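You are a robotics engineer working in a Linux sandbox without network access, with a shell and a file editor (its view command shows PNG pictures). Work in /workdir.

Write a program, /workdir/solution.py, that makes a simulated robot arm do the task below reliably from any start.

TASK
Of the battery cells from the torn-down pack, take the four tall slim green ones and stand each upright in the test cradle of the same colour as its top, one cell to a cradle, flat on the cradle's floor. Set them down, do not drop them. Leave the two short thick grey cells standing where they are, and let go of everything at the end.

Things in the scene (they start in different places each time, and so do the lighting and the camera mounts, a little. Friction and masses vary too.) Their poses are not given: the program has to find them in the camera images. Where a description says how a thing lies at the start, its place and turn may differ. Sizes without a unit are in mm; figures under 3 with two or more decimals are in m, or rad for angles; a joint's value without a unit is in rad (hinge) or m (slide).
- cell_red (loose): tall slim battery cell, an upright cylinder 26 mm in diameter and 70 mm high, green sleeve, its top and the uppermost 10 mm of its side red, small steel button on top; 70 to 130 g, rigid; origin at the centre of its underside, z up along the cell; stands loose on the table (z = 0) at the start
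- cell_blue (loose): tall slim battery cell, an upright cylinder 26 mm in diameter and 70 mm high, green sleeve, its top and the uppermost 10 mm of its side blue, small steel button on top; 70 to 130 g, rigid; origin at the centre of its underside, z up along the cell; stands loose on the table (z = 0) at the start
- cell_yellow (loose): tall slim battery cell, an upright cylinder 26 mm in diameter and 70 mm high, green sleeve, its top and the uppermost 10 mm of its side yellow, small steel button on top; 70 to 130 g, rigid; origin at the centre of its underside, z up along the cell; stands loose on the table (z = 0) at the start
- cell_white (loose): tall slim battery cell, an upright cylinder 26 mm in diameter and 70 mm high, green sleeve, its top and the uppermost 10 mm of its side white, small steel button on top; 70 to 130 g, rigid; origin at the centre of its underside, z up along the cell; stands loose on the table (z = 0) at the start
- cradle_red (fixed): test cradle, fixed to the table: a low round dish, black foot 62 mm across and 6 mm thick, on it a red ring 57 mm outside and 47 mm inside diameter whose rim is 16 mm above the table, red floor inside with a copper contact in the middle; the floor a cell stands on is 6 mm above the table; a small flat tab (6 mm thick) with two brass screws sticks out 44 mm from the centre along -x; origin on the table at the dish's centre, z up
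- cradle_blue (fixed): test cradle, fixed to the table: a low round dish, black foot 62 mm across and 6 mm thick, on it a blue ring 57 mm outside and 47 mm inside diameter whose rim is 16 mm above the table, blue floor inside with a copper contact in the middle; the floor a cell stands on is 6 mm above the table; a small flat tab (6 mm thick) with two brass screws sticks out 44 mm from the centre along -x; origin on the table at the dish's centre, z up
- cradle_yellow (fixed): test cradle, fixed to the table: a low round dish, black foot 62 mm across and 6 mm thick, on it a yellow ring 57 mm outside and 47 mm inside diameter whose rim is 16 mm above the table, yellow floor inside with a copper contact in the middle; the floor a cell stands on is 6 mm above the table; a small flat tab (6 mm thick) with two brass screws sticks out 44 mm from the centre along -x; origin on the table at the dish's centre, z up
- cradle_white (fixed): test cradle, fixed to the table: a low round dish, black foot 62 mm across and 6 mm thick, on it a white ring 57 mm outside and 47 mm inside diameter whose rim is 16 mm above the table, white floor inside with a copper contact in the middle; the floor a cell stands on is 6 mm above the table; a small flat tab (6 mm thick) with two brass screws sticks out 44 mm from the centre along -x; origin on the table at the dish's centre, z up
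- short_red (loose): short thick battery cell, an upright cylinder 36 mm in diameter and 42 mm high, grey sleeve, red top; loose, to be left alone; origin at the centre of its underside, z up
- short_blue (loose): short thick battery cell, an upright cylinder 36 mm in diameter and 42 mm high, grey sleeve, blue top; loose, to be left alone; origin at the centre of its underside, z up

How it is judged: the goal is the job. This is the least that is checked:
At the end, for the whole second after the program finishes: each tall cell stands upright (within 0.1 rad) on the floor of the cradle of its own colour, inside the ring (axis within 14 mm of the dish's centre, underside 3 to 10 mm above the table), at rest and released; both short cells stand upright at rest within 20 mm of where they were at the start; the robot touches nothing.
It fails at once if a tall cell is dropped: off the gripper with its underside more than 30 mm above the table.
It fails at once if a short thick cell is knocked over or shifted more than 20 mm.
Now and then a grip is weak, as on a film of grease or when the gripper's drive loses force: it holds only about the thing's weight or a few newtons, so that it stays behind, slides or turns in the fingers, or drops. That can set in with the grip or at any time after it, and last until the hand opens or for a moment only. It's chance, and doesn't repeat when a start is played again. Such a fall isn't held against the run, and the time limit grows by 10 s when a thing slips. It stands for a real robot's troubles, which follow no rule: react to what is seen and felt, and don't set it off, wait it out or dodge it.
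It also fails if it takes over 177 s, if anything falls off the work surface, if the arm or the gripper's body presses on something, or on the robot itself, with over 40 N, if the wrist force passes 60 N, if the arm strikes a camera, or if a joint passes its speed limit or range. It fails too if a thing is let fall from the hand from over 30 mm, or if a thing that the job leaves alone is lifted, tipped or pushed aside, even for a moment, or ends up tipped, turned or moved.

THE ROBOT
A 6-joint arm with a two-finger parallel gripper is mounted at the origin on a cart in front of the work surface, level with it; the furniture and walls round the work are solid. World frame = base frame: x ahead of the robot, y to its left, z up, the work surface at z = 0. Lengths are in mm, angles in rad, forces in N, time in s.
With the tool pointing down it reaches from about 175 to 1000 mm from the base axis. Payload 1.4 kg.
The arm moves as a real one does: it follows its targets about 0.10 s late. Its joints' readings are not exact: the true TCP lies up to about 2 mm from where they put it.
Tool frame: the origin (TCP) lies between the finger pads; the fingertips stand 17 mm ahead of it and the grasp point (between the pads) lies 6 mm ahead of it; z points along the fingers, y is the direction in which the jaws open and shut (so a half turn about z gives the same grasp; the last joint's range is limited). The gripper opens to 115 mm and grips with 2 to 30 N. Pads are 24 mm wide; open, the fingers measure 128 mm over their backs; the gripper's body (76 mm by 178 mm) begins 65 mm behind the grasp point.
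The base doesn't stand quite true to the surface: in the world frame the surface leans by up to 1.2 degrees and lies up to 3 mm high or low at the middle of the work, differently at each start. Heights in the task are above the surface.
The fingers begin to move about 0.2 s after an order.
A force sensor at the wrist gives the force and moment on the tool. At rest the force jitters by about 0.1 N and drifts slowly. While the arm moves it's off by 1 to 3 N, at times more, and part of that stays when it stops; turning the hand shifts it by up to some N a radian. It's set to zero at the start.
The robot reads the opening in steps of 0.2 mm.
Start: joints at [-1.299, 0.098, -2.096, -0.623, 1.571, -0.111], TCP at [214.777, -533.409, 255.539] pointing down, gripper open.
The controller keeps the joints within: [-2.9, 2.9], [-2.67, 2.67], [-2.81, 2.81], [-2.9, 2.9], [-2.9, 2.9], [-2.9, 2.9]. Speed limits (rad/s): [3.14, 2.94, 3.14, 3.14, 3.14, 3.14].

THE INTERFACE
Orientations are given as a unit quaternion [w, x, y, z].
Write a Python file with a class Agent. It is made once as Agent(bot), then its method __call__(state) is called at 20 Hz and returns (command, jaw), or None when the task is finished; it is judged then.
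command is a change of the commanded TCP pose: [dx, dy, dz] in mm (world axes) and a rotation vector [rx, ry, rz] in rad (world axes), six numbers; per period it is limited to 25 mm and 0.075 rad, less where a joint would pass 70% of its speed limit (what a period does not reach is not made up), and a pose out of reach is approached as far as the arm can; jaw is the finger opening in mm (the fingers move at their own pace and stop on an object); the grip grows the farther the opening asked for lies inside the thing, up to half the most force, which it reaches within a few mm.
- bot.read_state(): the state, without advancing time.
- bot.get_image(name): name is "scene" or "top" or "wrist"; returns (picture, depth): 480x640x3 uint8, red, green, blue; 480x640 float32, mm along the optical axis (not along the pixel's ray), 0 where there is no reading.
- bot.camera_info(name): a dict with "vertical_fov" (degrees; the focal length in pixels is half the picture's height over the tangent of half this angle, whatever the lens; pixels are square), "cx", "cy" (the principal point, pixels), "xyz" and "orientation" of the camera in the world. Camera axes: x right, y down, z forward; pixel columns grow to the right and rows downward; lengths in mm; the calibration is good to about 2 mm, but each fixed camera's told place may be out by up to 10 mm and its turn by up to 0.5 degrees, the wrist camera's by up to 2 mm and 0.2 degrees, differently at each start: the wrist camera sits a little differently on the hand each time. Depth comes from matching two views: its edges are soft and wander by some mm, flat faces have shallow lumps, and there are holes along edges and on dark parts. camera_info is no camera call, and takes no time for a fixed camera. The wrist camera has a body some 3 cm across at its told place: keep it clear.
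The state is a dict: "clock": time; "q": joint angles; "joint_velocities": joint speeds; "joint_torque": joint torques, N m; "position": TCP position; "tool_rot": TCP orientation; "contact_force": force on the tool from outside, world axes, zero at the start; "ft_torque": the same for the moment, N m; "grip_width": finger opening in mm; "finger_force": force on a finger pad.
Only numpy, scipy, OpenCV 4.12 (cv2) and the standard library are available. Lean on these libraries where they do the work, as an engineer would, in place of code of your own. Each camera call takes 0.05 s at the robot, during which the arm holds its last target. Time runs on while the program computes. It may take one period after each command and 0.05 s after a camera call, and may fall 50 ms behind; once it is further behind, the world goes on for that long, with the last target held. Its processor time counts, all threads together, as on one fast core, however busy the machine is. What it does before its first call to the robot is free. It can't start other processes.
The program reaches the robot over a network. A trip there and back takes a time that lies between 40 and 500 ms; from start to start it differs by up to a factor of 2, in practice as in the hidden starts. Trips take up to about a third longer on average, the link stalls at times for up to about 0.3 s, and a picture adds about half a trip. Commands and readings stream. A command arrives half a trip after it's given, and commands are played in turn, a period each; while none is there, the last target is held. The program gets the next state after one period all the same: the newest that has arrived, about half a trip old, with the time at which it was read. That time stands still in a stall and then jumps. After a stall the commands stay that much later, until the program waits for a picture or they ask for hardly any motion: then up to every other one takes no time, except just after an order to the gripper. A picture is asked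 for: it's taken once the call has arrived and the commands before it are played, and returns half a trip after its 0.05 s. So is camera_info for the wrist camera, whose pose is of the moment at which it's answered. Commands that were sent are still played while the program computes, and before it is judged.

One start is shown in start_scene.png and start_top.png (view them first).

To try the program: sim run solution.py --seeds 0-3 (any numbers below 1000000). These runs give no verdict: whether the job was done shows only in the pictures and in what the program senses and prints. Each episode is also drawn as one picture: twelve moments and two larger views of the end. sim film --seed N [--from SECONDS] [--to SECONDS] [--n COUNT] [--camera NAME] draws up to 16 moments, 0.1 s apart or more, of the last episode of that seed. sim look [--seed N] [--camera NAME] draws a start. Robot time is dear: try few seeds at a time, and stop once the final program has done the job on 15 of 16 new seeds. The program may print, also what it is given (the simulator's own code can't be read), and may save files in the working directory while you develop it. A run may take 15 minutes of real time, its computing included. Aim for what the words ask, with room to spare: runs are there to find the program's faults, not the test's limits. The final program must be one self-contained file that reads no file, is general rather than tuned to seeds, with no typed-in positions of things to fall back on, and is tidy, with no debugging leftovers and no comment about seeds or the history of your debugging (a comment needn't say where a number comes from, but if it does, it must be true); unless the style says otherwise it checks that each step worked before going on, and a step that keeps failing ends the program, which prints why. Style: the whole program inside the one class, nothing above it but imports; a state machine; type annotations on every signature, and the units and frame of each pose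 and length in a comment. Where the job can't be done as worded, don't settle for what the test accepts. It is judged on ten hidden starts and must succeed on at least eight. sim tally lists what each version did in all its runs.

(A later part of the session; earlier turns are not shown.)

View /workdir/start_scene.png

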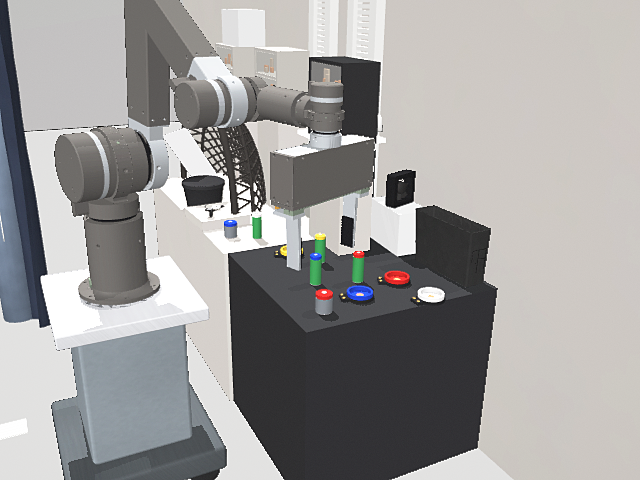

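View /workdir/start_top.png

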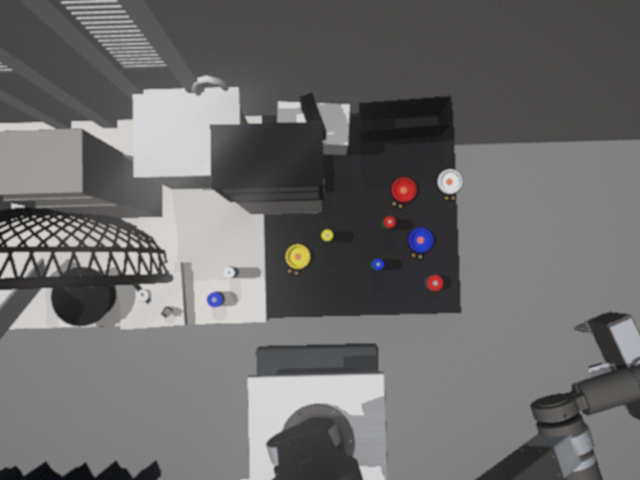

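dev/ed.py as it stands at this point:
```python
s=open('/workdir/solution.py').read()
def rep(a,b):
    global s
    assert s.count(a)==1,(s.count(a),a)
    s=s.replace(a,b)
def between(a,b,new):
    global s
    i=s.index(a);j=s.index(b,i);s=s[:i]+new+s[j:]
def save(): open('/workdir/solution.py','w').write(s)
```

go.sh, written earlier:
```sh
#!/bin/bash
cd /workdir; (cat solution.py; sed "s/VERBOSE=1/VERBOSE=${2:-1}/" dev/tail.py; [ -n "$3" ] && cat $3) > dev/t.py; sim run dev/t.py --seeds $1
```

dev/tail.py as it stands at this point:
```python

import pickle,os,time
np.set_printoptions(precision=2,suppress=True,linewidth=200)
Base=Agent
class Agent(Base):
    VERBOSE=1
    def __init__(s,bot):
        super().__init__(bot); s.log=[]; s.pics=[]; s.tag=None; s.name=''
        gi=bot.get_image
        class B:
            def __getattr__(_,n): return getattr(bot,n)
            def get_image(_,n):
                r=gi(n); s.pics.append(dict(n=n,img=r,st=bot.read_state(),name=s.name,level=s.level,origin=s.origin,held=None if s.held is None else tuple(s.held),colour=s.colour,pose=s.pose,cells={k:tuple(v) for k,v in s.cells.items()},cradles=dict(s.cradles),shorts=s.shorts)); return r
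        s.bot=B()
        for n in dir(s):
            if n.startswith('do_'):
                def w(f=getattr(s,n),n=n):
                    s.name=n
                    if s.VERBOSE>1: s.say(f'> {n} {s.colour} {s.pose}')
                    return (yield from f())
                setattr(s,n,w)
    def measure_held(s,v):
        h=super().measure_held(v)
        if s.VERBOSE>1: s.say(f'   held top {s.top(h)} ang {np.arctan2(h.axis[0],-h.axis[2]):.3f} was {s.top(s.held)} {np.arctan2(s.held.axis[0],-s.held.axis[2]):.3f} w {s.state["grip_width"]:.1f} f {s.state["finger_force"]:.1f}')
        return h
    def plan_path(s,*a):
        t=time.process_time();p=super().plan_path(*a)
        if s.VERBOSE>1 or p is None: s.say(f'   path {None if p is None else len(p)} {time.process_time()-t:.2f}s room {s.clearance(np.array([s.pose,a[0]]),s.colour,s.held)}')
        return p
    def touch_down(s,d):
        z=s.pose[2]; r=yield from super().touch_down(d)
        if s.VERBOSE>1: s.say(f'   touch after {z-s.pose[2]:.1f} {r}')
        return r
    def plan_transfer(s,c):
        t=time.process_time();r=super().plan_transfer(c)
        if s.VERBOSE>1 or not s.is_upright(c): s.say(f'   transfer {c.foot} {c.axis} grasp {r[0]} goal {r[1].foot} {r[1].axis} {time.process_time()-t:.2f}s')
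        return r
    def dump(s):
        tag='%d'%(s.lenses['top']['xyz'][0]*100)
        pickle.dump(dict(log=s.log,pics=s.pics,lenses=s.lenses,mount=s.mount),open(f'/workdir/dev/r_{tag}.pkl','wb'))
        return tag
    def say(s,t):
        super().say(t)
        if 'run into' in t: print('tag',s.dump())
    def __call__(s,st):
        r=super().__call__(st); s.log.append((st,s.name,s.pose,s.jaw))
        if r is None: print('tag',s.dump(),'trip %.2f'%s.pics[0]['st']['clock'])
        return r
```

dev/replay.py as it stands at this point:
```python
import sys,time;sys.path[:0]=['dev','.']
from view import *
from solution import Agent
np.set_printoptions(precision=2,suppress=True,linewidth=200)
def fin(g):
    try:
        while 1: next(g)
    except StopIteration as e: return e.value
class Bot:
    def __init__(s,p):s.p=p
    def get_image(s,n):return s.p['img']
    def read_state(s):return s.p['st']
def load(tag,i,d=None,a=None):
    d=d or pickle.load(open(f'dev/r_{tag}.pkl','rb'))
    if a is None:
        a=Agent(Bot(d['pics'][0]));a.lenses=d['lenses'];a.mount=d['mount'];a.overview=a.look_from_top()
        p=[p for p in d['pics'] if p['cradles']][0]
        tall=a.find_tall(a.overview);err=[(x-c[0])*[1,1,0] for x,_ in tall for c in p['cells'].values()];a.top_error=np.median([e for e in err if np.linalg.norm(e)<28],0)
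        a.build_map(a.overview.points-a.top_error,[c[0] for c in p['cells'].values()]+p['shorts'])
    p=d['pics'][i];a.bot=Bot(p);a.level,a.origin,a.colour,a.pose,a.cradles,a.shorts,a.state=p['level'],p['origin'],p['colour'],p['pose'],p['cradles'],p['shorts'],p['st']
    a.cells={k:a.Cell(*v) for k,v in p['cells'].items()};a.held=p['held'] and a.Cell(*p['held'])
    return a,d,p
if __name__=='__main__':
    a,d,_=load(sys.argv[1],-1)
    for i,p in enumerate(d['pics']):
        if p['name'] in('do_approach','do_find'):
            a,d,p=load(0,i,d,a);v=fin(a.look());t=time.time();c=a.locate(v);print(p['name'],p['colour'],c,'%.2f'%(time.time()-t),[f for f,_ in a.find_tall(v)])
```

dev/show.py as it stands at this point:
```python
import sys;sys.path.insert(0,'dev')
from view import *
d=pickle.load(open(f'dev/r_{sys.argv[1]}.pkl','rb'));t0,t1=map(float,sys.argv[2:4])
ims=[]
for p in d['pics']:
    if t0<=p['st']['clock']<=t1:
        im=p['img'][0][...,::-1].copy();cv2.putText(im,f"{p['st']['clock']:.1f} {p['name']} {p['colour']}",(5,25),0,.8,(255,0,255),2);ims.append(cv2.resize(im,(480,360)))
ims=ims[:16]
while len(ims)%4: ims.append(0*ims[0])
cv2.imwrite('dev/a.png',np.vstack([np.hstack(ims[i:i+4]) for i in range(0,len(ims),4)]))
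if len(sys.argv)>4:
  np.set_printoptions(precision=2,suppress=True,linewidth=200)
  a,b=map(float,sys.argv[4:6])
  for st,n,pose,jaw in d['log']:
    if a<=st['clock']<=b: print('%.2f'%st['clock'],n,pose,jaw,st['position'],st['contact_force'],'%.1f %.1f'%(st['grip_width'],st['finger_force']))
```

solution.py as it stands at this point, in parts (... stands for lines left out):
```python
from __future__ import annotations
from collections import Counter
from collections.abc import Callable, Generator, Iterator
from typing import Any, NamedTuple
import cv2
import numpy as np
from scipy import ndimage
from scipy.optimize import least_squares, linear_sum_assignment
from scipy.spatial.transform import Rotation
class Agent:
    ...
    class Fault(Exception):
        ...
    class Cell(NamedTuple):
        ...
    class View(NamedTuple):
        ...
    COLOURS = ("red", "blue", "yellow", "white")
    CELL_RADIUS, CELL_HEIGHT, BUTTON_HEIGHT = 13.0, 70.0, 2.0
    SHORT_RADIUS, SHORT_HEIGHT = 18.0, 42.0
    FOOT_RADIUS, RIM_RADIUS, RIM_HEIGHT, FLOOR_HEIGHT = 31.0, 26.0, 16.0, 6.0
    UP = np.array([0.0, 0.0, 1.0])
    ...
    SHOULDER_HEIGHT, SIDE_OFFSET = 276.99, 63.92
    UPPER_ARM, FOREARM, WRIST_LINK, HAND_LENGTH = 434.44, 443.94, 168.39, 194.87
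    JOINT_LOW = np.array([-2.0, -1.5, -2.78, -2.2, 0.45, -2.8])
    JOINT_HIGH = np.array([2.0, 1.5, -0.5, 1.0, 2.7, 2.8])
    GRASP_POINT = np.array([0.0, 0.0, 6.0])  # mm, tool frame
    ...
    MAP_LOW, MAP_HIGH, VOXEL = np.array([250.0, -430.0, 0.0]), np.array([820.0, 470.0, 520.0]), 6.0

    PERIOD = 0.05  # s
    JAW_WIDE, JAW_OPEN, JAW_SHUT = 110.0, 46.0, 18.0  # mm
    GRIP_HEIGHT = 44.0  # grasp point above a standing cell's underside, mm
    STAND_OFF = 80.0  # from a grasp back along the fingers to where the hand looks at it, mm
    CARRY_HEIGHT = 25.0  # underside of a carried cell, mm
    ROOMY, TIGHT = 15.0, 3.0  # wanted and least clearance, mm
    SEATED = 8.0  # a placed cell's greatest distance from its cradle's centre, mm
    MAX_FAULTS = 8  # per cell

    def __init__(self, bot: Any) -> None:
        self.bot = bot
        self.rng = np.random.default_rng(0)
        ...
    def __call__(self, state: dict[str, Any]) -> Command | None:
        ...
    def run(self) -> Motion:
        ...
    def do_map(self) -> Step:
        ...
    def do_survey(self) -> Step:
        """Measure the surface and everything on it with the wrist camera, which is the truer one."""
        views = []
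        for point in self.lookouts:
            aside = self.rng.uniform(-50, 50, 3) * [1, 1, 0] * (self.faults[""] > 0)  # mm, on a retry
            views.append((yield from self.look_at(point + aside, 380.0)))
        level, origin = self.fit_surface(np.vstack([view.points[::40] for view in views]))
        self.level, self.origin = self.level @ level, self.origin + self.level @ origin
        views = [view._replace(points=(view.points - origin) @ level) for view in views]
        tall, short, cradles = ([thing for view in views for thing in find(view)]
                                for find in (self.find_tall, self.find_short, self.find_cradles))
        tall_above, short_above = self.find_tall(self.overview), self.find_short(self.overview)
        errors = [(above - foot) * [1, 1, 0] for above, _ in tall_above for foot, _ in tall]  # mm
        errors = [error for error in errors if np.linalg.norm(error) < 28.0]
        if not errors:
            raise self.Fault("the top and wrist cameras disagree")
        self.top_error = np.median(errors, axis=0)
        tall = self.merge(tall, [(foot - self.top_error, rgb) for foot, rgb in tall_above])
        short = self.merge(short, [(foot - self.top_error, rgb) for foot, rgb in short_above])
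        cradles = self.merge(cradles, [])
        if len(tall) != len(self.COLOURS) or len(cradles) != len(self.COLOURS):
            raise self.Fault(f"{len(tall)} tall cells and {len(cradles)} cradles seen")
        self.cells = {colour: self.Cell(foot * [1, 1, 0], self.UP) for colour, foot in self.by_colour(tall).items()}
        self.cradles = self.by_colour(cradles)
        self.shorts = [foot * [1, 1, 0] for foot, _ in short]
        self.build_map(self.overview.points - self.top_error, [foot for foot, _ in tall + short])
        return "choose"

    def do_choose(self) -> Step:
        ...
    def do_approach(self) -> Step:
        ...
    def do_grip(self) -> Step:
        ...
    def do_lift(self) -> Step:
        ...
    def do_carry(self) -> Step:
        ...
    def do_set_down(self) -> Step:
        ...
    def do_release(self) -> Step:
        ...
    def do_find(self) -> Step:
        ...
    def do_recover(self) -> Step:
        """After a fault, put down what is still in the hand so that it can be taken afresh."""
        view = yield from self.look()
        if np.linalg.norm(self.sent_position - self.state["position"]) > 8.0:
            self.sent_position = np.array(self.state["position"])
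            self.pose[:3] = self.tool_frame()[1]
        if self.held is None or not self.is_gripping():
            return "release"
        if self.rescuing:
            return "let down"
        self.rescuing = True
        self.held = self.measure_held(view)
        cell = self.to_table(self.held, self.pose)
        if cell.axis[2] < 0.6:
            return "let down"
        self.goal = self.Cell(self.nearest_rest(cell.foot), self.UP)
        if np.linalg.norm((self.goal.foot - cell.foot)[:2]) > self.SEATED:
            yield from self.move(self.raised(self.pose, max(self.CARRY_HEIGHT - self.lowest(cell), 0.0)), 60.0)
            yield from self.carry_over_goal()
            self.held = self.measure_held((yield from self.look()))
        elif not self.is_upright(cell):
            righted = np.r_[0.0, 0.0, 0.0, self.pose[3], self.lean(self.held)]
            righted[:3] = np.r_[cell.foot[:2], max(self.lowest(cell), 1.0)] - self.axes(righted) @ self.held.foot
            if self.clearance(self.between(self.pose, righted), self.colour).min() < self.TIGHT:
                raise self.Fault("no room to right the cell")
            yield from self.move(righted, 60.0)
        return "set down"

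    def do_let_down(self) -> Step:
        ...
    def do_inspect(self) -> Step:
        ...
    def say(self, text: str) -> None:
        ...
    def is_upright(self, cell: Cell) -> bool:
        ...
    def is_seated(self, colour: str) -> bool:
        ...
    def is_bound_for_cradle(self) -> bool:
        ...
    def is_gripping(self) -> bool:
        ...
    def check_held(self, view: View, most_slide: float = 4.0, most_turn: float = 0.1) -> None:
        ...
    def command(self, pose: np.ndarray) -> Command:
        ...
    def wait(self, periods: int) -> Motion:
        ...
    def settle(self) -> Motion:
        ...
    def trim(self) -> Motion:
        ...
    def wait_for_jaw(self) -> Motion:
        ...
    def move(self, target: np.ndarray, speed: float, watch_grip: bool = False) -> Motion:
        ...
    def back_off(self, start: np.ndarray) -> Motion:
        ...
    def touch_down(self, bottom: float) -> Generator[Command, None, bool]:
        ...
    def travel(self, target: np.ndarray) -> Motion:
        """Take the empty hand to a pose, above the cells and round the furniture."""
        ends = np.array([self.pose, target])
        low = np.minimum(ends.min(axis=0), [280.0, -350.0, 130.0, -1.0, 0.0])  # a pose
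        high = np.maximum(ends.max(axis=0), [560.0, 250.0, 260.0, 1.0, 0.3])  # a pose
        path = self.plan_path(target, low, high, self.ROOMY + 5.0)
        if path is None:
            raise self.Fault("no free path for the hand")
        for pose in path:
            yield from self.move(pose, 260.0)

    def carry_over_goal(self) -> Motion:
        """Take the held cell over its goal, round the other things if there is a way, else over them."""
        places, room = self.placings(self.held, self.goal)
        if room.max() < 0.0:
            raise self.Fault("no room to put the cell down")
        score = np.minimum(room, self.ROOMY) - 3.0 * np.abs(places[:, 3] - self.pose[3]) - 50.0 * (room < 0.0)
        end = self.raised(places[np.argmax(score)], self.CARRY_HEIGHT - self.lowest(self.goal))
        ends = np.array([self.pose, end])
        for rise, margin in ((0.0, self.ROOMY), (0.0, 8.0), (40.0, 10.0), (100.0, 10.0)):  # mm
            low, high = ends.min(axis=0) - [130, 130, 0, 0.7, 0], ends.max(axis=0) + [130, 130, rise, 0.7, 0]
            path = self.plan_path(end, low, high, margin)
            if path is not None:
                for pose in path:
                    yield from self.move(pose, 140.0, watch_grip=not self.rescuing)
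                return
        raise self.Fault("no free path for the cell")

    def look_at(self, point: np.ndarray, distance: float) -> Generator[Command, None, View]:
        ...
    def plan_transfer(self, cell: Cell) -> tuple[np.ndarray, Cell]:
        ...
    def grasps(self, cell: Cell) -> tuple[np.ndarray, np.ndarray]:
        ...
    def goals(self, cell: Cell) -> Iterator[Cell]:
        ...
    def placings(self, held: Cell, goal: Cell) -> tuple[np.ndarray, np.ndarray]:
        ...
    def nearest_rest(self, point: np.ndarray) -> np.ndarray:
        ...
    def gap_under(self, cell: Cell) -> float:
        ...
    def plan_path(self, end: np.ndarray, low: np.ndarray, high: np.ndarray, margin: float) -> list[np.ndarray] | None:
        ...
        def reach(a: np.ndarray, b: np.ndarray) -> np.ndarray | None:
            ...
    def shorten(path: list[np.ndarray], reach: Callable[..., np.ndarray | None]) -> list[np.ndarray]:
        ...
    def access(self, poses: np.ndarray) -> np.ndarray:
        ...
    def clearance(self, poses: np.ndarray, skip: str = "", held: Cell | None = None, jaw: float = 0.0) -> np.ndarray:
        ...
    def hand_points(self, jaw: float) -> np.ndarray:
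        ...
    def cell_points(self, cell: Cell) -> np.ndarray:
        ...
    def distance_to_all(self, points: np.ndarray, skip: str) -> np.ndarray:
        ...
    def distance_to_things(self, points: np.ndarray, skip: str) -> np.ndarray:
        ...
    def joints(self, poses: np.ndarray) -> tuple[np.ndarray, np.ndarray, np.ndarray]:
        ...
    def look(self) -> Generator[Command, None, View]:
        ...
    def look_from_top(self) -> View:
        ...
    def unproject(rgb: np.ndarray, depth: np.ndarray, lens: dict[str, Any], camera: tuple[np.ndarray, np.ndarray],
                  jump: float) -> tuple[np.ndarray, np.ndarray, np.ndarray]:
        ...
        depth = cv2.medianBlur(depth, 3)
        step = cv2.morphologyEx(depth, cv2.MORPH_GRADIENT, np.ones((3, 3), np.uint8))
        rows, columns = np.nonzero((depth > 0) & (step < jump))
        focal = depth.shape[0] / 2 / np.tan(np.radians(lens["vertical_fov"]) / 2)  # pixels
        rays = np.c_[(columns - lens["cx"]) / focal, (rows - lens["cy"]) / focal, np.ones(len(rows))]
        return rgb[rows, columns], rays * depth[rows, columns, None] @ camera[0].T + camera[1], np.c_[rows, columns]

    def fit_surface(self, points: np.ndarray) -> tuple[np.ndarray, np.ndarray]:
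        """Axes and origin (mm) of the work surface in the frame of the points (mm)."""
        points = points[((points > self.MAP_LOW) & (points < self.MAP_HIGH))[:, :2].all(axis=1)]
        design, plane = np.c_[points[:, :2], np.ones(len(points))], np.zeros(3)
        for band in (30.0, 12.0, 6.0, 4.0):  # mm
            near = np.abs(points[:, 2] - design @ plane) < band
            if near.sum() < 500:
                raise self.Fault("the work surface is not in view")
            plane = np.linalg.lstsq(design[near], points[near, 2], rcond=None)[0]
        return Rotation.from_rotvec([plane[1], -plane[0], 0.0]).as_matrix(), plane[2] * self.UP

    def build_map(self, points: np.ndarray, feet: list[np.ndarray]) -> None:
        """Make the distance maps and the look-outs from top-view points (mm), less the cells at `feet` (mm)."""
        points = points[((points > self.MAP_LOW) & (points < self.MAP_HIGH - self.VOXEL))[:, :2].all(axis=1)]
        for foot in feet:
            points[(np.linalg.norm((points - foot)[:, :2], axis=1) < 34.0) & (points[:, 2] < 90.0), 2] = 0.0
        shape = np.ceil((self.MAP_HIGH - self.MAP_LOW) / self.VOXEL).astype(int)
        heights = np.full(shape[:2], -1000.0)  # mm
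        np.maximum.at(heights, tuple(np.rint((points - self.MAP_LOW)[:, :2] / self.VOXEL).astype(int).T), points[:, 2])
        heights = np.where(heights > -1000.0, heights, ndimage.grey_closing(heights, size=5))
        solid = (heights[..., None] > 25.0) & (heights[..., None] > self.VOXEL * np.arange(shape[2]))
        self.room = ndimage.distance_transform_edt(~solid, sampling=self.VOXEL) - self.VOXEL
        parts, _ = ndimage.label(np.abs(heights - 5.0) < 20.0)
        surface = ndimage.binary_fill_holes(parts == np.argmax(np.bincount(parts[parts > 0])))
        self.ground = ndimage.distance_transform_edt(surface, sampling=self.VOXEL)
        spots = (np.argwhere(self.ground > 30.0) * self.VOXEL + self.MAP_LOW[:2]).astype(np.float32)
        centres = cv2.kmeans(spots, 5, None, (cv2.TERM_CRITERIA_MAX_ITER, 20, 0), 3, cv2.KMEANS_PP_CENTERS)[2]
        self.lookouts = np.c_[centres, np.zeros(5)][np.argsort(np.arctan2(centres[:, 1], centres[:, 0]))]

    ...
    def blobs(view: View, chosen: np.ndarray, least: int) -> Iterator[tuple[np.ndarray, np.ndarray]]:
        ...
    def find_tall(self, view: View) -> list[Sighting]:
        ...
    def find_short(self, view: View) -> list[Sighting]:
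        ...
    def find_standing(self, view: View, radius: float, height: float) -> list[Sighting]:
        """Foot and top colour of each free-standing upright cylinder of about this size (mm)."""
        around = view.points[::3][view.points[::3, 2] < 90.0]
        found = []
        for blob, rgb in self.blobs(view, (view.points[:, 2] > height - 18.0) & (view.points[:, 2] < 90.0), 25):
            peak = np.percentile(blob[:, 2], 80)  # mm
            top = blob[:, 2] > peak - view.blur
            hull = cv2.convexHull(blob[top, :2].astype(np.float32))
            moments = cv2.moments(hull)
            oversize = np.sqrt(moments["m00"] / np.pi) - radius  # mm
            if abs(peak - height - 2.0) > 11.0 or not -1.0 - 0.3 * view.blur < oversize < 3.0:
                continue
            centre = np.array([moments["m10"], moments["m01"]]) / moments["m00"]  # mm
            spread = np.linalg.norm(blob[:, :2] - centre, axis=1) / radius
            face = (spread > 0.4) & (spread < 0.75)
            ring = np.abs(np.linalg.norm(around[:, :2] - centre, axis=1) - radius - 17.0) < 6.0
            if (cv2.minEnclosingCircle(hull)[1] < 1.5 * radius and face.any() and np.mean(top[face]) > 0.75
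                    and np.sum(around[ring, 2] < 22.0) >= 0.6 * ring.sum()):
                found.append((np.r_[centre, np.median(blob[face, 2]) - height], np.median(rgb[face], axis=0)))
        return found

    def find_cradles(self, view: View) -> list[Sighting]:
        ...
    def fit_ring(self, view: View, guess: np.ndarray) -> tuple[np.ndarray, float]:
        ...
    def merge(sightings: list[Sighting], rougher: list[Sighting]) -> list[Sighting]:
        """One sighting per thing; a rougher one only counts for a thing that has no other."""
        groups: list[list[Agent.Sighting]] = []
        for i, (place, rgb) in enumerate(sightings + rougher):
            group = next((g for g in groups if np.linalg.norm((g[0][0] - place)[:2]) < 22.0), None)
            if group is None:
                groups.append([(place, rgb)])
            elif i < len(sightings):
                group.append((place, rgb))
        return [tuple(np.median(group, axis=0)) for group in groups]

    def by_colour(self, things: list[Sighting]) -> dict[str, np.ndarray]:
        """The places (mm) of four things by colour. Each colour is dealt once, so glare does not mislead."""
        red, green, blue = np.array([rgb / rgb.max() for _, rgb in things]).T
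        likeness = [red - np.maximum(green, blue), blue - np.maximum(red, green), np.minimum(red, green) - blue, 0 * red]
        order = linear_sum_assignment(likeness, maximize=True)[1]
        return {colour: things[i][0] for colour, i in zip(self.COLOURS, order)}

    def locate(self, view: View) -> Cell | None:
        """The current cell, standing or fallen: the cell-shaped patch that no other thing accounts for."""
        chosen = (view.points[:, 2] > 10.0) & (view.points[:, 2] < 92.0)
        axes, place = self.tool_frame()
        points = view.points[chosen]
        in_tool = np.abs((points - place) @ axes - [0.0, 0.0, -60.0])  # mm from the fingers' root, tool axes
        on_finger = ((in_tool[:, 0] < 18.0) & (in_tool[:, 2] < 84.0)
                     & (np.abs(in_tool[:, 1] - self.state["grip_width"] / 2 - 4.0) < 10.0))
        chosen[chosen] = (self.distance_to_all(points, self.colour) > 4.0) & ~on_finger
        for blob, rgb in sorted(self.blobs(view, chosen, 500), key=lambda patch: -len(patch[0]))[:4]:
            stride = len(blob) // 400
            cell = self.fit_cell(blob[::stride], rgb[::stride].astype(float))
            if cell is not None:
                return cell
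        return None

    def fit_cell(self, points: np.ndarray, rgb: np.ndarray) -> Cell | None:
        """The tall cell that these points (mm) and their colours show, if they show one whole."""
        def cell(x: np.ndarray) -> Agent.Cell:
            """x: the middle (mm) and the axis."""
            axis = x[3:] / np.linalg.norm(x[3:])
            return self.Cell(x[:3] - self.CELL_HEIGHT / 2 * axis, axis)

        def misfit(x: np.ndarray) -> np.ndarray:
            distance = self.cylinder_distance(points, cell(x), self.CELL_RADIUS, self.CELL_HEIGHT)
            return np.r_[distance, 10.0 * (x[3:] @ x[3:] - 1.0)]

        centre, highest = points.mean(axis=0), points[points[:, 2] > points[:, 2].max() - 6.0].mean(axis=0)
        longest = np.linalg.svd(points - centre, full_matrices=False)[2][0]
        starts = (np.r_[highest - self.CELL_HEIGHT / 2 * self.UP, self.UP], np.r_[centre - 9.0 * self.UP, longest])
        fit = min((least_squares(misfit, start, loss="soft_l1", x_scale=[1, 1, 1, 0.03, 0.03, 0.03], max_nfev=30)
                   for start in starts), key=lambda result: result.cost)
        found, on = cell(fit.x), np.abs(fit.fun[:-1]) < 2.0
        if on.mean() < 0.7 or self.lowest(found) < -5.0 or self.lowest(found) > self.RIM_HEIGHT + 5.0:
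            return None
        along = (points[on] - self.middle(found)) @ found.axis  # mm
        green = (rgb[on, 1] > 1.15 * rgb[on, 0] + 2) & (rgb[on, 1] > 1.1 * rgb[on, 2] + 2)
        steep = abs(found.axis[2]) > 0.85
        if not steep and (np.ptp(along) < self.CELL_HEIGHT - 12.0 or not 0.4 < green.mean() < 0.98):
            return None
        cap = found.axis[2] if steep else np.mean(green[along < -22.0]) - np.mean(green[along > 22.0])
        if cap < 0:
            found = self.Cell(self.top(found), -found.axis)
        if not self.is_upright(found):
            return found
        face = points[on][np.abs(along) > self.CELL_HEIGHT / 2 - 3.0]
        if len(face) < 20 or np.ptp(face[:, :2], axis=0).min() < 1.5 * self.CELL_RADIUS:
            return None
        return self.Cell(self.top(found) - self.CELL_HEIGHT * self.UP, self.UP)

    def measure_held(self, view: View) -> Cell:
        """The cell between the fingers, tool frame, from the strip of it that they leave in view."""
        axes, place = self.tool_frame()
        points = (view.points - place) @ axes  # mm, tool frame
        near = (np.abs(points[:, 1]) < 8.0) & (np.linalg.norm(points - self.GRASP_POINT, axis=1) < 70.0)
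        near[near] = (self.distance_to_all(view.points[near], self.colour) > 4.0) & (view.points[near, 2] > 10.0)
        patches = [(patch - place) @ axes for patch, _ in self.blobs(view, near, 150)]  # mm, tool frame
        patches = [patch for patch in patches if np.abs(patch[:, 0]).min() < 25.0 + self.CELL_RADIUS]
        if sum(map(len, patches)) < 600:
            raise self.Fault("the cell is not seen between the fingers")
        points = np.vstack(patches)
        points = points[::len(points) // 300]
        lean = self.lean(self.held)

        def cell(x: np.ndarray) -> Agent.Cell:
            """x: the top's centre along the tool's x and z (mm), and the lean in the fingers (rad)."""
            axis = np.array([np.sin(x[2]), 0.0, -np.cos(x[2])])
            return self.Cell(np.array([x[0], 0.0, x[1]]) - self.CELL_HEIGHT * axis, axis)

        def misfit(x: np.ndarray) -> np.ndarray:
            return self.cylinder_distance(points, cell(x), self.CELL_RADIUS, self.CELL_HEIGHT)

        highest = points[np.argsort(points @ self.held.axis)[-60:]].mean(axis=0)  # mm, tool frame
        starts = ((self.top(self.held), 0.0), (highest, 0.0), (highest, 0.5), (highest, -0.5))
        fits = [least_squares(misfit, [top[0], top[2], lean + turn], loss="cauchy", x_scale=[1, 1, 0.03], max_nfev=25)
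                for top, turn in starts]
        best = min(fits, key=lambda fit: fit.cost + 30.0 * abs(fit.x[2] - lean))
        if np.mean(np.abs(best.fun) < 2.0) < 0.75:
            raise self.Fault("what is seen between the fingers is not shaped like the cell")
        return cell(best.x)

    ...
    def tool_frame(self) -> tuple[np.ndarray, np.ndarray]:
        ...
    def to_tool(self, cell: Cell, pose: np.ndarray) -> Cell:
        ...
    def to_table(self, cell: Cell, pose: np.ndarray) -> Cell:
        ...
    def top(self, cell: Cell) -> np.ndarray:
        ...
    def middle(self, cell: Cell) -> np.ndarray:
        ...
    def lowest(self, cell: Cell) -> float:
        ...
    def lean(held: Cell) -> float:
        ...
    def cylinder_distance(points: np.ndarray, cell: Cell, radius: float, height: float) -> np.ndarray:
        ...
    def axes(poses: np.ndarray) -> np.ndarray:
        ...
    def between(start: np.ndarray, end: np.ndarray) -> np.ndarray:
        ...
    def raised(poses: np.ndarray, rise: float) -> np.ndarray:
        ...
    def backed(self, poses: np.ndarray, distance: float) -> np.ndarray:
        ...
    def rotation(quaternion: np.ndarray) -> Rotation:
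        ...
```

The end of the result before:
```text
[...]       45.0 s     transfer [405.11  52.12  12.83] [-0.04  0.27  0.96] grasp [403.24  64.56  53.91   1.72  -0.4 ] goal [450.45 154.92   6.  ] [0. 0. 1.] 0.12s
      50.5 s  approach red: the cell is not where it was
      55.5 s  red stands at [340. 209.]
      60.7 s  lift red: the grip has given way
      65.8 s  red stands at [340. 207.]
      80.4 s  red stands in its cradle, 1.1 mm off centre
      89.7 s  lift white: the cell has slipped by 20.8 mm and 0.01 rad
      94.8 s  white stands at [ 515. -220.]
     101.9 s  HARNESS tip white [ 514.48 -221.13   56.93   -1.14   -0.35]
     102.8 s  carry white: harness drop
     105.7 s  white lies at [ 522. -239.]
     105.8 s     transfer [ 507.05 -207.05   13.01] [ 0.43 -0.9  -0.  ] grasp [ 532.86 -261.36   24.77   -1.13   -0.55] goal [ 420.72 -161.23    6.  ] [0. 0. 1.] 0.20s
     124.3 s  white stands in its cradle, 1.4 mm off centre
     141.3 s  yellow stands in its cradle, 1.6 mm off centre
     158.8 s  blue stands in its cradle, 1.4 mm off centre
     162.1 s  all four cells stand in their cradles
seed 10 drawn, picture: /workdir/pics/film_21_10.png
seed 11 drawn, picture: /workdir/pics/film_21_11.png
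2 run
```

```bash
cd /workdir; rm -f dev/r_*.pkl; python3 - <<'E'
s=open('dev/tail.py').read()
s=s.replace("""        pickle.dump(dict(log=s.log,pics=s.pics,lenses=s.lenses,mount=s.mount),open(f'/workdir/dev/r_{tag}.pkl','wb'))
""","""        pickle.dump(dict(log=s.log,n=len(s.pics),lenses=s.lenses,mount=s.mount),open(f'/workdir/dev/r_{tag}.pkl','wb'))
        for i,p in enumerate(s.pics): pickle.dump(p,open(f'/workdir/dev/p_{tag}_{i}.pkl','wb'))
""")
open('dev/tail.py','w').write(s)
open('dev/view.py','a').write('''
def rec(tag):
    d=pickle.load(open(f'dev/r_{tag}.pkl','rb'));d['pics']=[pickle.load(open(f'dev/p_{tag}_{i}.pkl','rb')) for i in range(d['n'])];return d
''')
s=open('dev/replay.py').read().replace("pickle.load(open(f'dev/r_{tag}.pkl','rb'))","rec(tag)");open('dev/replay.py','w').write(s)
s=open('dev/show.py').read().replace("pickle.load(open(f'dev/r_{sys.argv[1]}.pkl','rb'))","rec(sys.argv[1])");open('dev/show.py','w').write(s)
E
cat > dev/h_surv.py <<'E'

Dev=Agent
class Agent(Dev):
    MAX_FAULTS=0
    def merge(s,a,b):
        print(a,b,sep='\n'); return Base.merge(a,b)
E
dev/go.sh 9 1 dev/h_surv.py; sim film --seed 8 --from 27 --to 34 --n 16 --camera top; sim film --seed 11 --from 36 --to 50 --n 16 --camera wrist; df -h . | tail -1
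```

```text
seed 9: ran (12.54 s, 0.61 s of it while the program computed)
  peaks (forces smoothed over 0.04 s; joint_speed as a share of its limit): {'wrist_N': 0.87, 'joint_speed': 0.21}
  printed:
    [(array([ 469.37, -251.57,    0.16]), array([144., 184., 255.])), (array([ 393.58, -157.29,   -0.16]), array([255., 255., 255.])), (array([ 469.05, -250.4 ,   -0.46]), array([ 35.,  56., 147.])), (array([ 468.35, -251.29,    0.53]), array([ 48.,  80., 205.])), (array([467.89, -43.53,  -0.04]), array([206.,  88.,  85.])), (array([437.47,  66.28,  -0.23]), array([213., 213., 104.])), (array([ 392.98, -156.25,    0.24]), array([212., 213., 213.])), (array([468.22, -42.71,   0.49]), array([208.,  63.,  61.])), (array([436.41,  67.09,   0.17]), array([211., 212., 111.]))]
    [(array([565.94, 707.92,  -3.11]), array([68., 66., 64.])), (array([ 468.61, -251.57,   -4.23]), array([ 79., 109., 232.])), (array([467.89, -42.41,  -4.72]), array([234. ,  87.5,  84. ])), (array([437.03,  66.28,  -2.74]), array([239., 238., 113.])), (array([ 394.69, -156.23,   -3.  ]), array([238., 237., 237.]))]
    [(array([ 571.4 , -157.95,   -0.24]), array([118., 161., 255.])), (array([ 571.77, -157.21,   -0.75]), array([ 75., 108., 211.])), (array([519.11, 291.15,   0.06]), array([158.,  72.,  69.]))]
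    [(array([ 570.2 , -155.8 ,   -3.08]), array([ 83., 117., 233.])), (array([523.66, 292.44,  -2.23]), array([220.,  75.,  72.]))]
    [(array([ 384.4 , -272.47,    6.  ]), array([255., 121., 117.])), (array([ 493.84, -144.84,    6.  ]), array([121., 158., 255.])), (array([ 494.42, -143.04,    6.  ]), array([ 43.,  64., 160.])), (array([ 625.65, -261.05,    6.  ]), array([216., 217., 108.])), (array([ 383.56, -271.92,    6.  ]), array([206.,  56.,  55.])), (array([ 493.31, -143.37,    6.  ]), array([ 79., 110., 208.])), (array([ 493.31, -143.37,    6.  ]), array([ 79., 110., 208.])), (array([424.96, 195.84,   6.  ]), array([215., 216., 216.])), (array([423.8 , 197.68,   6.  ]), array([163., 164., 164.]))]
    []
      10.8 s  survey : 5 tall cells and 4 cradles seen
      10.8 s  giving up, 'survey' keeps failing: 5 tall cells and 4 cradles seen
    tag 38558 trip 0.60
seed 9 drawn, picture: /workdir/pics/film_22_9.png
1 run
picture: /workdir/pics/part_0_8.png
picture: /workdir/pics/part_1_11.png
/dev/vda        252G  2.5G   79G   4% /
```

View /workdir/pics/part_0_8.png

View /workdir/pics/part_1_11.png

View /workdir/pics/film_19_8.png

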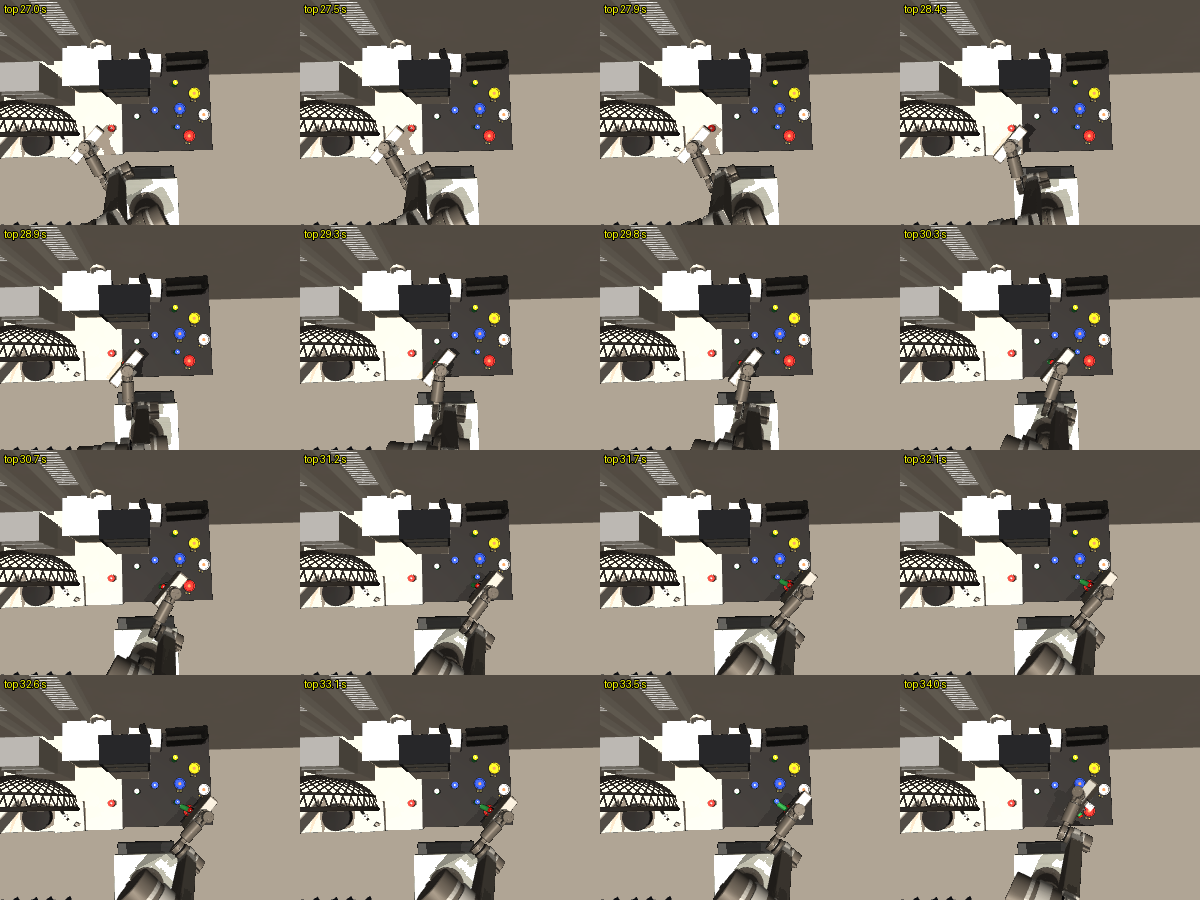

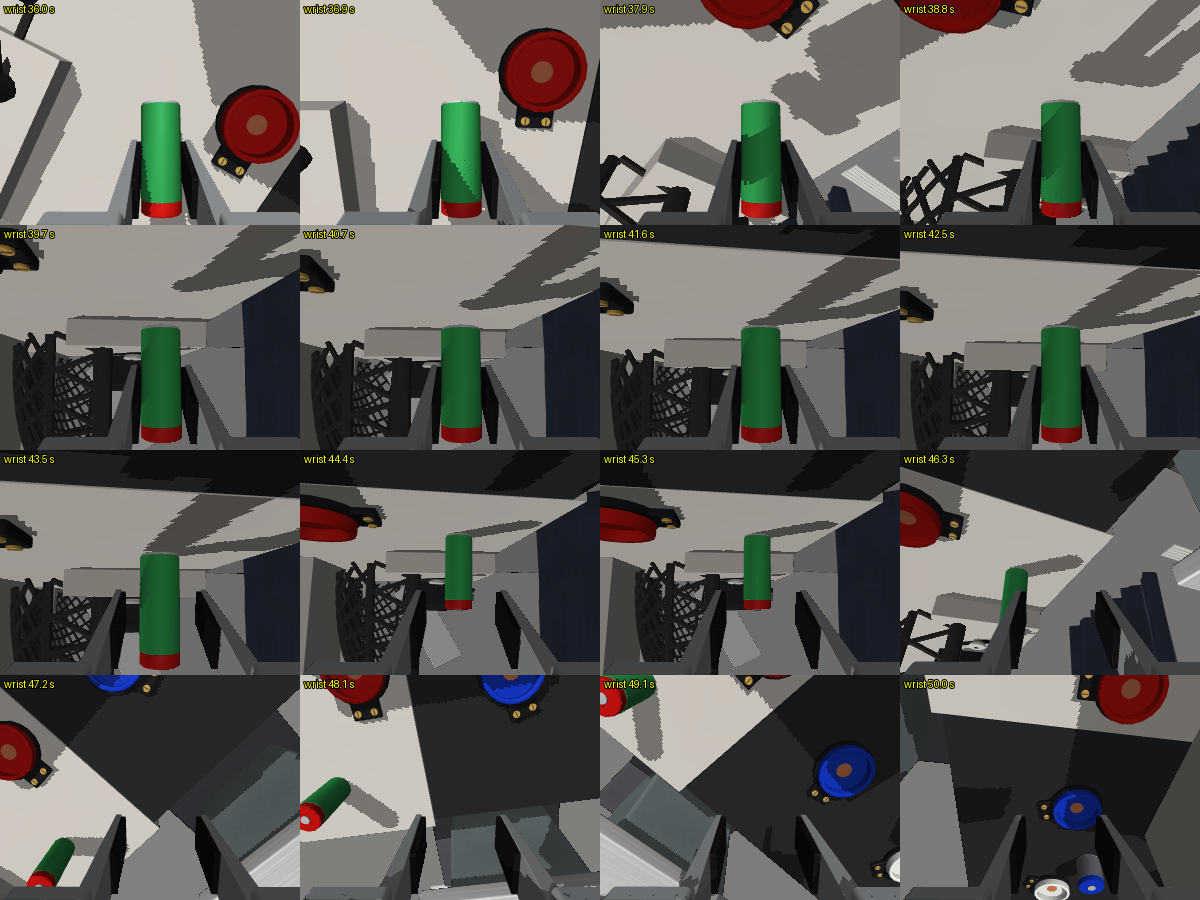

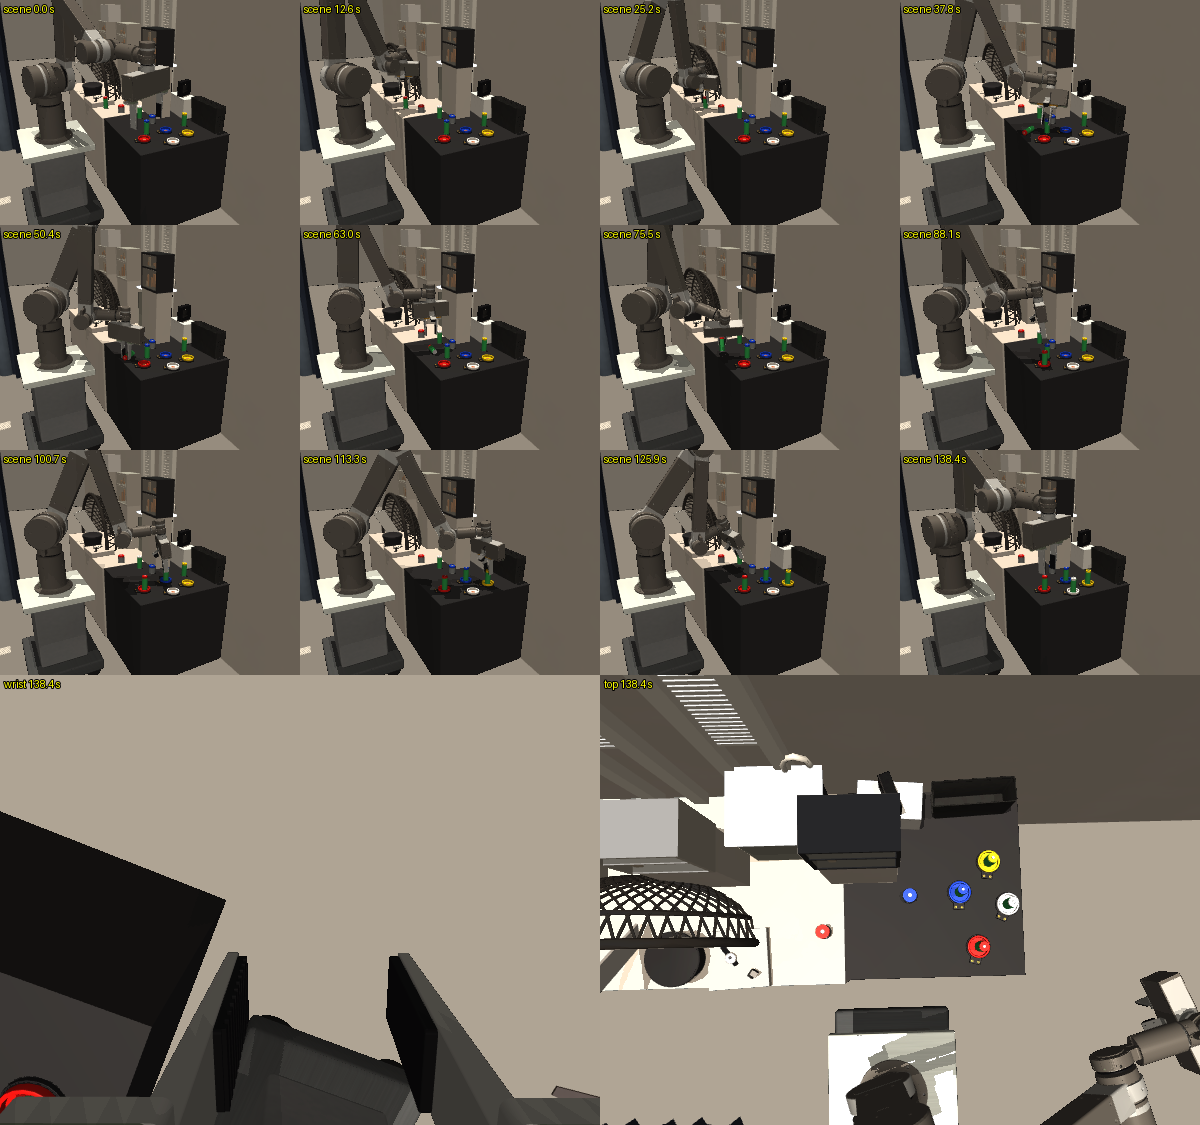

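```bash
cd /workdir; python3 - <<'E'
import sys;sys.path.insert(0,'dev')
from ed import *
# carry in legs
rep('''                for pose in path:
                    yield from self.move(pose, 140.0, watch_grip=not self.rescuing)
                return
        raise self.Fault("no free path for the cell")
''','''                yield from self.carry_along(path)
                return
        raise self.Fault("no free path for the cell")

    def carry_along(self, path: list[np.ndarray]) -> Motion:
        """Follow a path of poses in short legs, and look between them that the cell has not slipped."""
        unseen = 0.0  # mm since the last look
        for corner in path:
            length = np.linalg.norm((corner - self.pose)[:3])  # mm
            legs = int(length / self.LEG) + 1
            for pose in np.linspace(self.pose, corner, legs + 1)[1:]:
                if unseen + length / legs > self.LEG:
                    self.check_held((yield from self.look()))
                    unseen = 0.0
                yield from self.move(pose, 150.0, watch_grip=not self.rescuing)
                unseen += length / legs
''')
rep('''    ROOMY, TIGHT =''','''    LEG = 160.0  # the farthest a cell is carried without a look at it, mm
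    ROOMY, TIGHT =''')
# survey
rep('''        tall = self.merge(tall, [(foot - self.top_error, rgb) for foot, rgb in tall_above])
''','''        count = len(self.COLOURS)
        tall = self.merge(tall, [(foot - self.top_error, rgb) for foot, rgb in tall_above])[:count]
''')
rep("cradles = self.merge(cradles, [])\n        if len(tall) != len(self.COLOURS) or len(cradles) != len(self.COLOURS):","cradles = self.merge(cradles, [])[:count]\n        if len(tall) < count or len(cradles) < count:")
between('''        """One sighting per thing;''','''    def locate(''','''        """One sighting per thing, the most often seen first; a rougher one only counts if there is no other."""
        groups: list[list[Agent.Sighting]] = []
        for i, (place, rgb) in enumerate(sightings + rougher):
            group = next((g for g in groups if np.linalg.norm((g[0][0] - place)[:2]) < 22.0), None)
            if group is None:
                groups.append([(place, rgb)])
            else:
                group.append((place, rgb) if i < len(sightings) else tuple(np.median(group, axis=0)))
        return [tuple(np.median(group, axis=0)) for group in sorted(groups, key=len, reverse=True)]

    @staticmethod
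    def likeness(rgb: np.ndarray) -> np.ndarray:
        """How like each of COLOURS an RGB is."""
        red, green, blue = rgb / max(rgb.max(), 1.0)
        return np.array([red - max(green, blue), blue - max(red, green), min(red, green) - blue, 0.14])

    def by_colour(self, things: list[Sighting]) -> dict[str, np.ndarray]:
        """The places (mm) of four things by colour. Each colour is dealt once, so glare does not mislead."""
        order = linear_sum_assignment([self.likeness(rgb) for _, rgb in things], maximize=True)[1]
        return {self.COLOURS[i]: place for i, (place, _) in zip(order, things)}

''')
rep('''        around = view.points[::3][view.points[::3, 2] < 90.0]
        found = []
        for blob, rgb in self.blobs(view, (view.points[:, 2] > height - 18.0) & (view.points[:, 2] < 90.0), 25):
''','''        low = self.is_mapped(view.points) & (view.points[:, 2] < 90.0)
        around = view.points[low][::3]
        found = []
        for blob, rgb in self.blobs(view, low & (view.points[:, 2] > height - 18.0), 25):
''')
rep("points = points[((points > self.MAP_LOW) & (points < self.MAP_HIGH))[:, :2].all(axis=1)]","points = points[self.is_mapped(points)]")
rep("points = points[((points > self.MAP_LOW) & (points < self.MAP_HIGH - self.VOXEL))[:, :2].all(axis=1)]","points = points[self.is_mapped(points)]")
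rep('''    def fit_surface(''','''    def is_mapped(self, points: np.ndarray) -> np.ndarray:
        """Whether points (mm) are over the mapped area."""
        return ((points > self.MAP_LOW) & (points < self.MAP_HIGH - self.VOXEL))[:, :2].all(axis=1)

    def fit_surface(''')
between('''    def locate(''','''        def cell(x: np.ndarray)''','''    def locate(self, view: View) -> Cell | None:
        """The current cell, standing or fallen, among the patches that no other thing accounts for."""
        chosen = self.is_mapped(view.points) & (view.points[:, 2] > 10.0) & (view.points[:, 2] < 92.0)
        axes, place = self.tool_frame()
        x, y, z = ((view.points[chosen] - place) @ axes).T  # mm, tool frame
        on_finger = (np.abs(x) < 18.0) & (z < 24.0) & (np.abs(np.abs(y) - self.state["grip_width"] / 2 - 4.0) < 10.0)
        chosen[chosen] = (self.distance_to_all(view.points[chosen], self.colour) > 4.0) & ~on_finger & (z > -50.0)
        expected = self.middle(self.cells[self.colour])  # mm
        for blob, rgb in sorted(self.blobs(view, chosen, 500), key=lambda patch: -len(patch[0]))[:4]:
            points, rgb = blob[::len(blob) // 400], rgb[::len(blob) // 400].astype(float)
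            cell = self.fit_cell(points, rgb)
            if cell is None or self.distance_to_things(self.middle(cell)[None], self.colour)[0] < 4.0:
                continue
            cap = np.argsort(points @ cell.axis)[-25:]
            colour = self.COLOURS[np.argmax(self.likeness(np.median(rgb[cap], axis=0)))]
            if colour == self.colour or np.linalg.norm(self.middle(cell) - expected) < 20.0:
                return cell
        return None

    def fit_cell(self, points: np.ndarray, rgb: np.ndarray) -> Cell | None:
        """The tall cell that these points (mm) and their colours show, if they show its whole length or top."""
''')
between('''        steep = abs(found.axis[2]) > 0.85''','''    def measure_held''','''        face = points[on][along * np.sign(found.axis[2]) > self.CELL_HEIGHT / 2 - 2.0]  # mm
        steep = abs(found.axis[2]) > 0.85
        shows_top = steep and len(face) > 60 and np.ptp(face[:, :2], axis=0).min() > 1.5 * self.CELL_RADIUS
        shows_side = np.ptp(along) > self.CELL_HEIGHT - 15.0 and 0.4 < green.mean() < 0.98
        if not (shows_top or shows_side):
            return None
        if (found.axis[2] if steep else np.sum(along[~green] - along.mean())) < 0:
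            found = self.Cell(self.top(found), -found.axis)
        return self.Cell(self.top(found) - self.CELL_HEIGHT * self.UP, self.UP) if self.is_upright(found) else found

''')
rep('''        self.goal = self.Cell(self.nearest_rest(cell.foot), self.UP)
        if np.linalg.norm((self.goal.foot - cell.foot)[:2]) > self.SEATED:
''','''        self.goal = self.Cell(cell.foot * [1, 1, 0] if self.lowest(cell) < 3.0 else self.nearest_rest(cell.foot), self.UP)
        if np.linalg.norm((self.goal.foot - cell.foot)[:2]) > self.SEATED:
''')
save()
E
cat > dev/feas.py <<'E'
import sys;sys.path[:0]=['dev','.']
from replay import *
d=pickle.load(open('dev/cap_1.pkl','rb'))
class B:
    def camera_info(s,n):return d[n+'_i']
    def get_image(s,n):return d[n]
a=Agent(B());a(d['st']);a(d['st']);a.build_map(a.overview.points+[4,-4,0],[f for f,_ in a.find_tall(a.overview)+a.find_short(a.overview)])
print('    ',' '.join('%4d'%y for y in range(300,-341,-30)))
for x in range(660,299,-30):
    row=[]
    for y in range(300,-341,-30):
        c=a.Cell(np.array([x,y,0.]),a.UP)
        if a.distance_to_all(c.foot[None]+10*a.UP,'')[0]<20: row.append('   #');continue
        g,r=a.grasps(c);m=''.join(str(i) for i,t in enumerate((0,.15,.3,.45,.6)) if (r[g[:,4]==t]>8).any())
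        row.append('%4s'%(m[0]+'-'+m[-1] if m else '.' if not len(r) else 't'))
    print('%4d'%x,' '.join(row))
E
python3 dev/feas.py;  dev/go.sh 9,12 1 dev/h_slip.py
```

```text
      300  270  240  210  180  150  120   90   60   30    0  -30  -60  -90 -120 -150 -180 -210 -240 -270 -300 -330
 660    #    #    #    #    #    #    #    .    .    #    .    #    #    #    #  3-4  2-4  2-4  2-4  2-4  1-4  1-4
 630    #    #    #    #    #    #    #    #    #    #    #    #    #    .  4-4  1-4  1-4  0-4  0-4  0-4  0-4  0-4
 600    #    #    #    #    #    #    #    #    #    #    #    #    #  3-4  2-4  0-4  0-4  0-4  0-4  0-4  0-4  0-4
 570    #    #    #    #    #    #    #    #    #    #    #    #    #  3-4  0-4  0-4  0-4  0-4  0-4  0-4  0-4  0-4
 540    .  4-4    .  4-4    .    #    #    #    #    #    #    #    #  3-4  0-4  0-4  0-4  0-4  0-4  0-4  0-4  0-4
 510    .  4-4  3-3  2-4  3-4  4-4    #    #    #    #    #    #  4-4  2-4  0-4  0-4  0-4  0-4  0-4  0-4  0-4  0-4
 480    t  1-4  0-4  0-3  0-4  2-4  3-4  3-4  3-3  3-3  3-4  3-4  2-4  0-4  0-4  0-4  0-4  0-4  0-4  0-4  0-4  0-4
 450    .  1-4  0-4  0-4  0-4  0-4  1-4  1-4  2-4  2-4  1-4  1-4  0-4  0-4  0-4  0-4  0-4  0-4  0-4  0-4  0-4  0-4
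 420    #    #  0-4  0-4  0-4  0-4  0-4  0-4  0-4  0-4  0-4  0-4  0-4  0-4  0-4  0-4  0-4  0-4  0-4  0-4  0-4  0-4
 390    #    #  0-4  0-4  0-4  0-4  0-4  0-4  0-4  0-4  0-4  0-4  0-4  0-4  0-4  0-4  0-4  0-4  0-4  0-4  0-4  0-4
 360    #    #  0-4  0-4  0-4  0-4  0-4  0-4  0-4  0-4  0-4  0-4  0-4  0-4  0-4  0-4  0-4  0-4  0-4  0-4  0-4  0-4
 330    #    #  0-4  0-4  0-4  0-4  0-4  0-4  0-4  1-4  2-4  1-4  0-4  0-4  0-4  0-4  0-4  0-4  0-4  0-4  0-4  0-4
 300    #    #  0-4  0-4  0-4  0-4  3-4  4-4  4-4  4-4  4-4  4-4  4-4  4-4  3-4  0-4  0-4  0-4  0-4  0-4  0-4  0-4
seed 9: ran (127.46 s, 1.98 s of it while the program computed)
  peaks (forces smoothed over 0.04 s; joint_speed as a share of its limit): {'wrist_N': 10.93, 'joint_speed': 0.44}
  printed:
      20.9 s  HARNESS grease yellow at [393.14 -42.44  75.66   0.02   0.15]
      23.8 s  carry yellow: the cell has slipped by 26.1 mm and 0.00 rad
      29.8 s  yellow stands at [ 446. -192.]
      47.2 s  yellow stands in its cradle, 1.6 mm off centre
      55.2 s  HARNESS drive blue at [ 483.5  -186.63   75.75   -0.49    0.15]
      55.7 s  carry blue: the grip has given way
      61.6 s  blue stands in its cradle, 3.0 mm off centre
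      68.9 s  HARNESS grease white at [ 392.25 -150.57   74.96   -0.38    0.15]
      70.7 s  carry white: the cell has slipped by 24.5 mm and 0.02 rad
      76.7 s  white stands at [404. -40.]
      82.0 s  lift white: the grip has given way
      87.8 s  white stands at [405. -41.]
     104.0 s  white stands in its cradle, 2.1 mm off centre
     122.3 s  red stands in its cradle, 2.2 mm off centre
     125.5 s  all four cells stand in their cradles
    tag 38558 trip 0.60
seed 12: ran (125.29 s, 2.82 s of it while the program computed)
  peaks (forces smoothed over 0.04 s; joint_speed as a share of its limit): {'wrist_N': 12.35, 'joint_speed': 0.37}
  printed:
      18.8 s  HARNESS grease white at [394.89 118.02  75.35  -0.01   0.15]
      19.4 s  carry white: the cell has slipped by 24.3 mm and 0.00 rad
      24.8 s  white stands at [396. 117.]
      43.0 s  white stands in its cradle, 1.4 mm off centre
      50.4 s  HARNESS drive red at [ 495.85 -269.9    75.15   -0.55    0.15]
      50.8 s  carry red: the grip has given way
      57.5 s  red stands at [ 495. -232.]
      72.3 s  red stands in its cradle, 0.9 mm off centre
      81.7 s  HARNESS grease yellow at [360.37 -75.77  74.65   0.31   0.15]
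      83.1 s  carry yellow: the cell has slipped by 25.2 mm and 0.00 rad
      89.0 s  yellow stands at [ 362. -121.]
     106.3 s  yellow stands in its cradle, 1.1 mm off centre
     120.3 s  blue stands in its cradle, 0.7 mm off centre
     123.4 s  all four cells stand in their cradles
    tag 35152 trip 0.47
seed 9 drawn, picture: /workdir/pics/film_24_9.png
seed 12 drawn, picture: /workdir/pics/film_24_12.png
2 run
```

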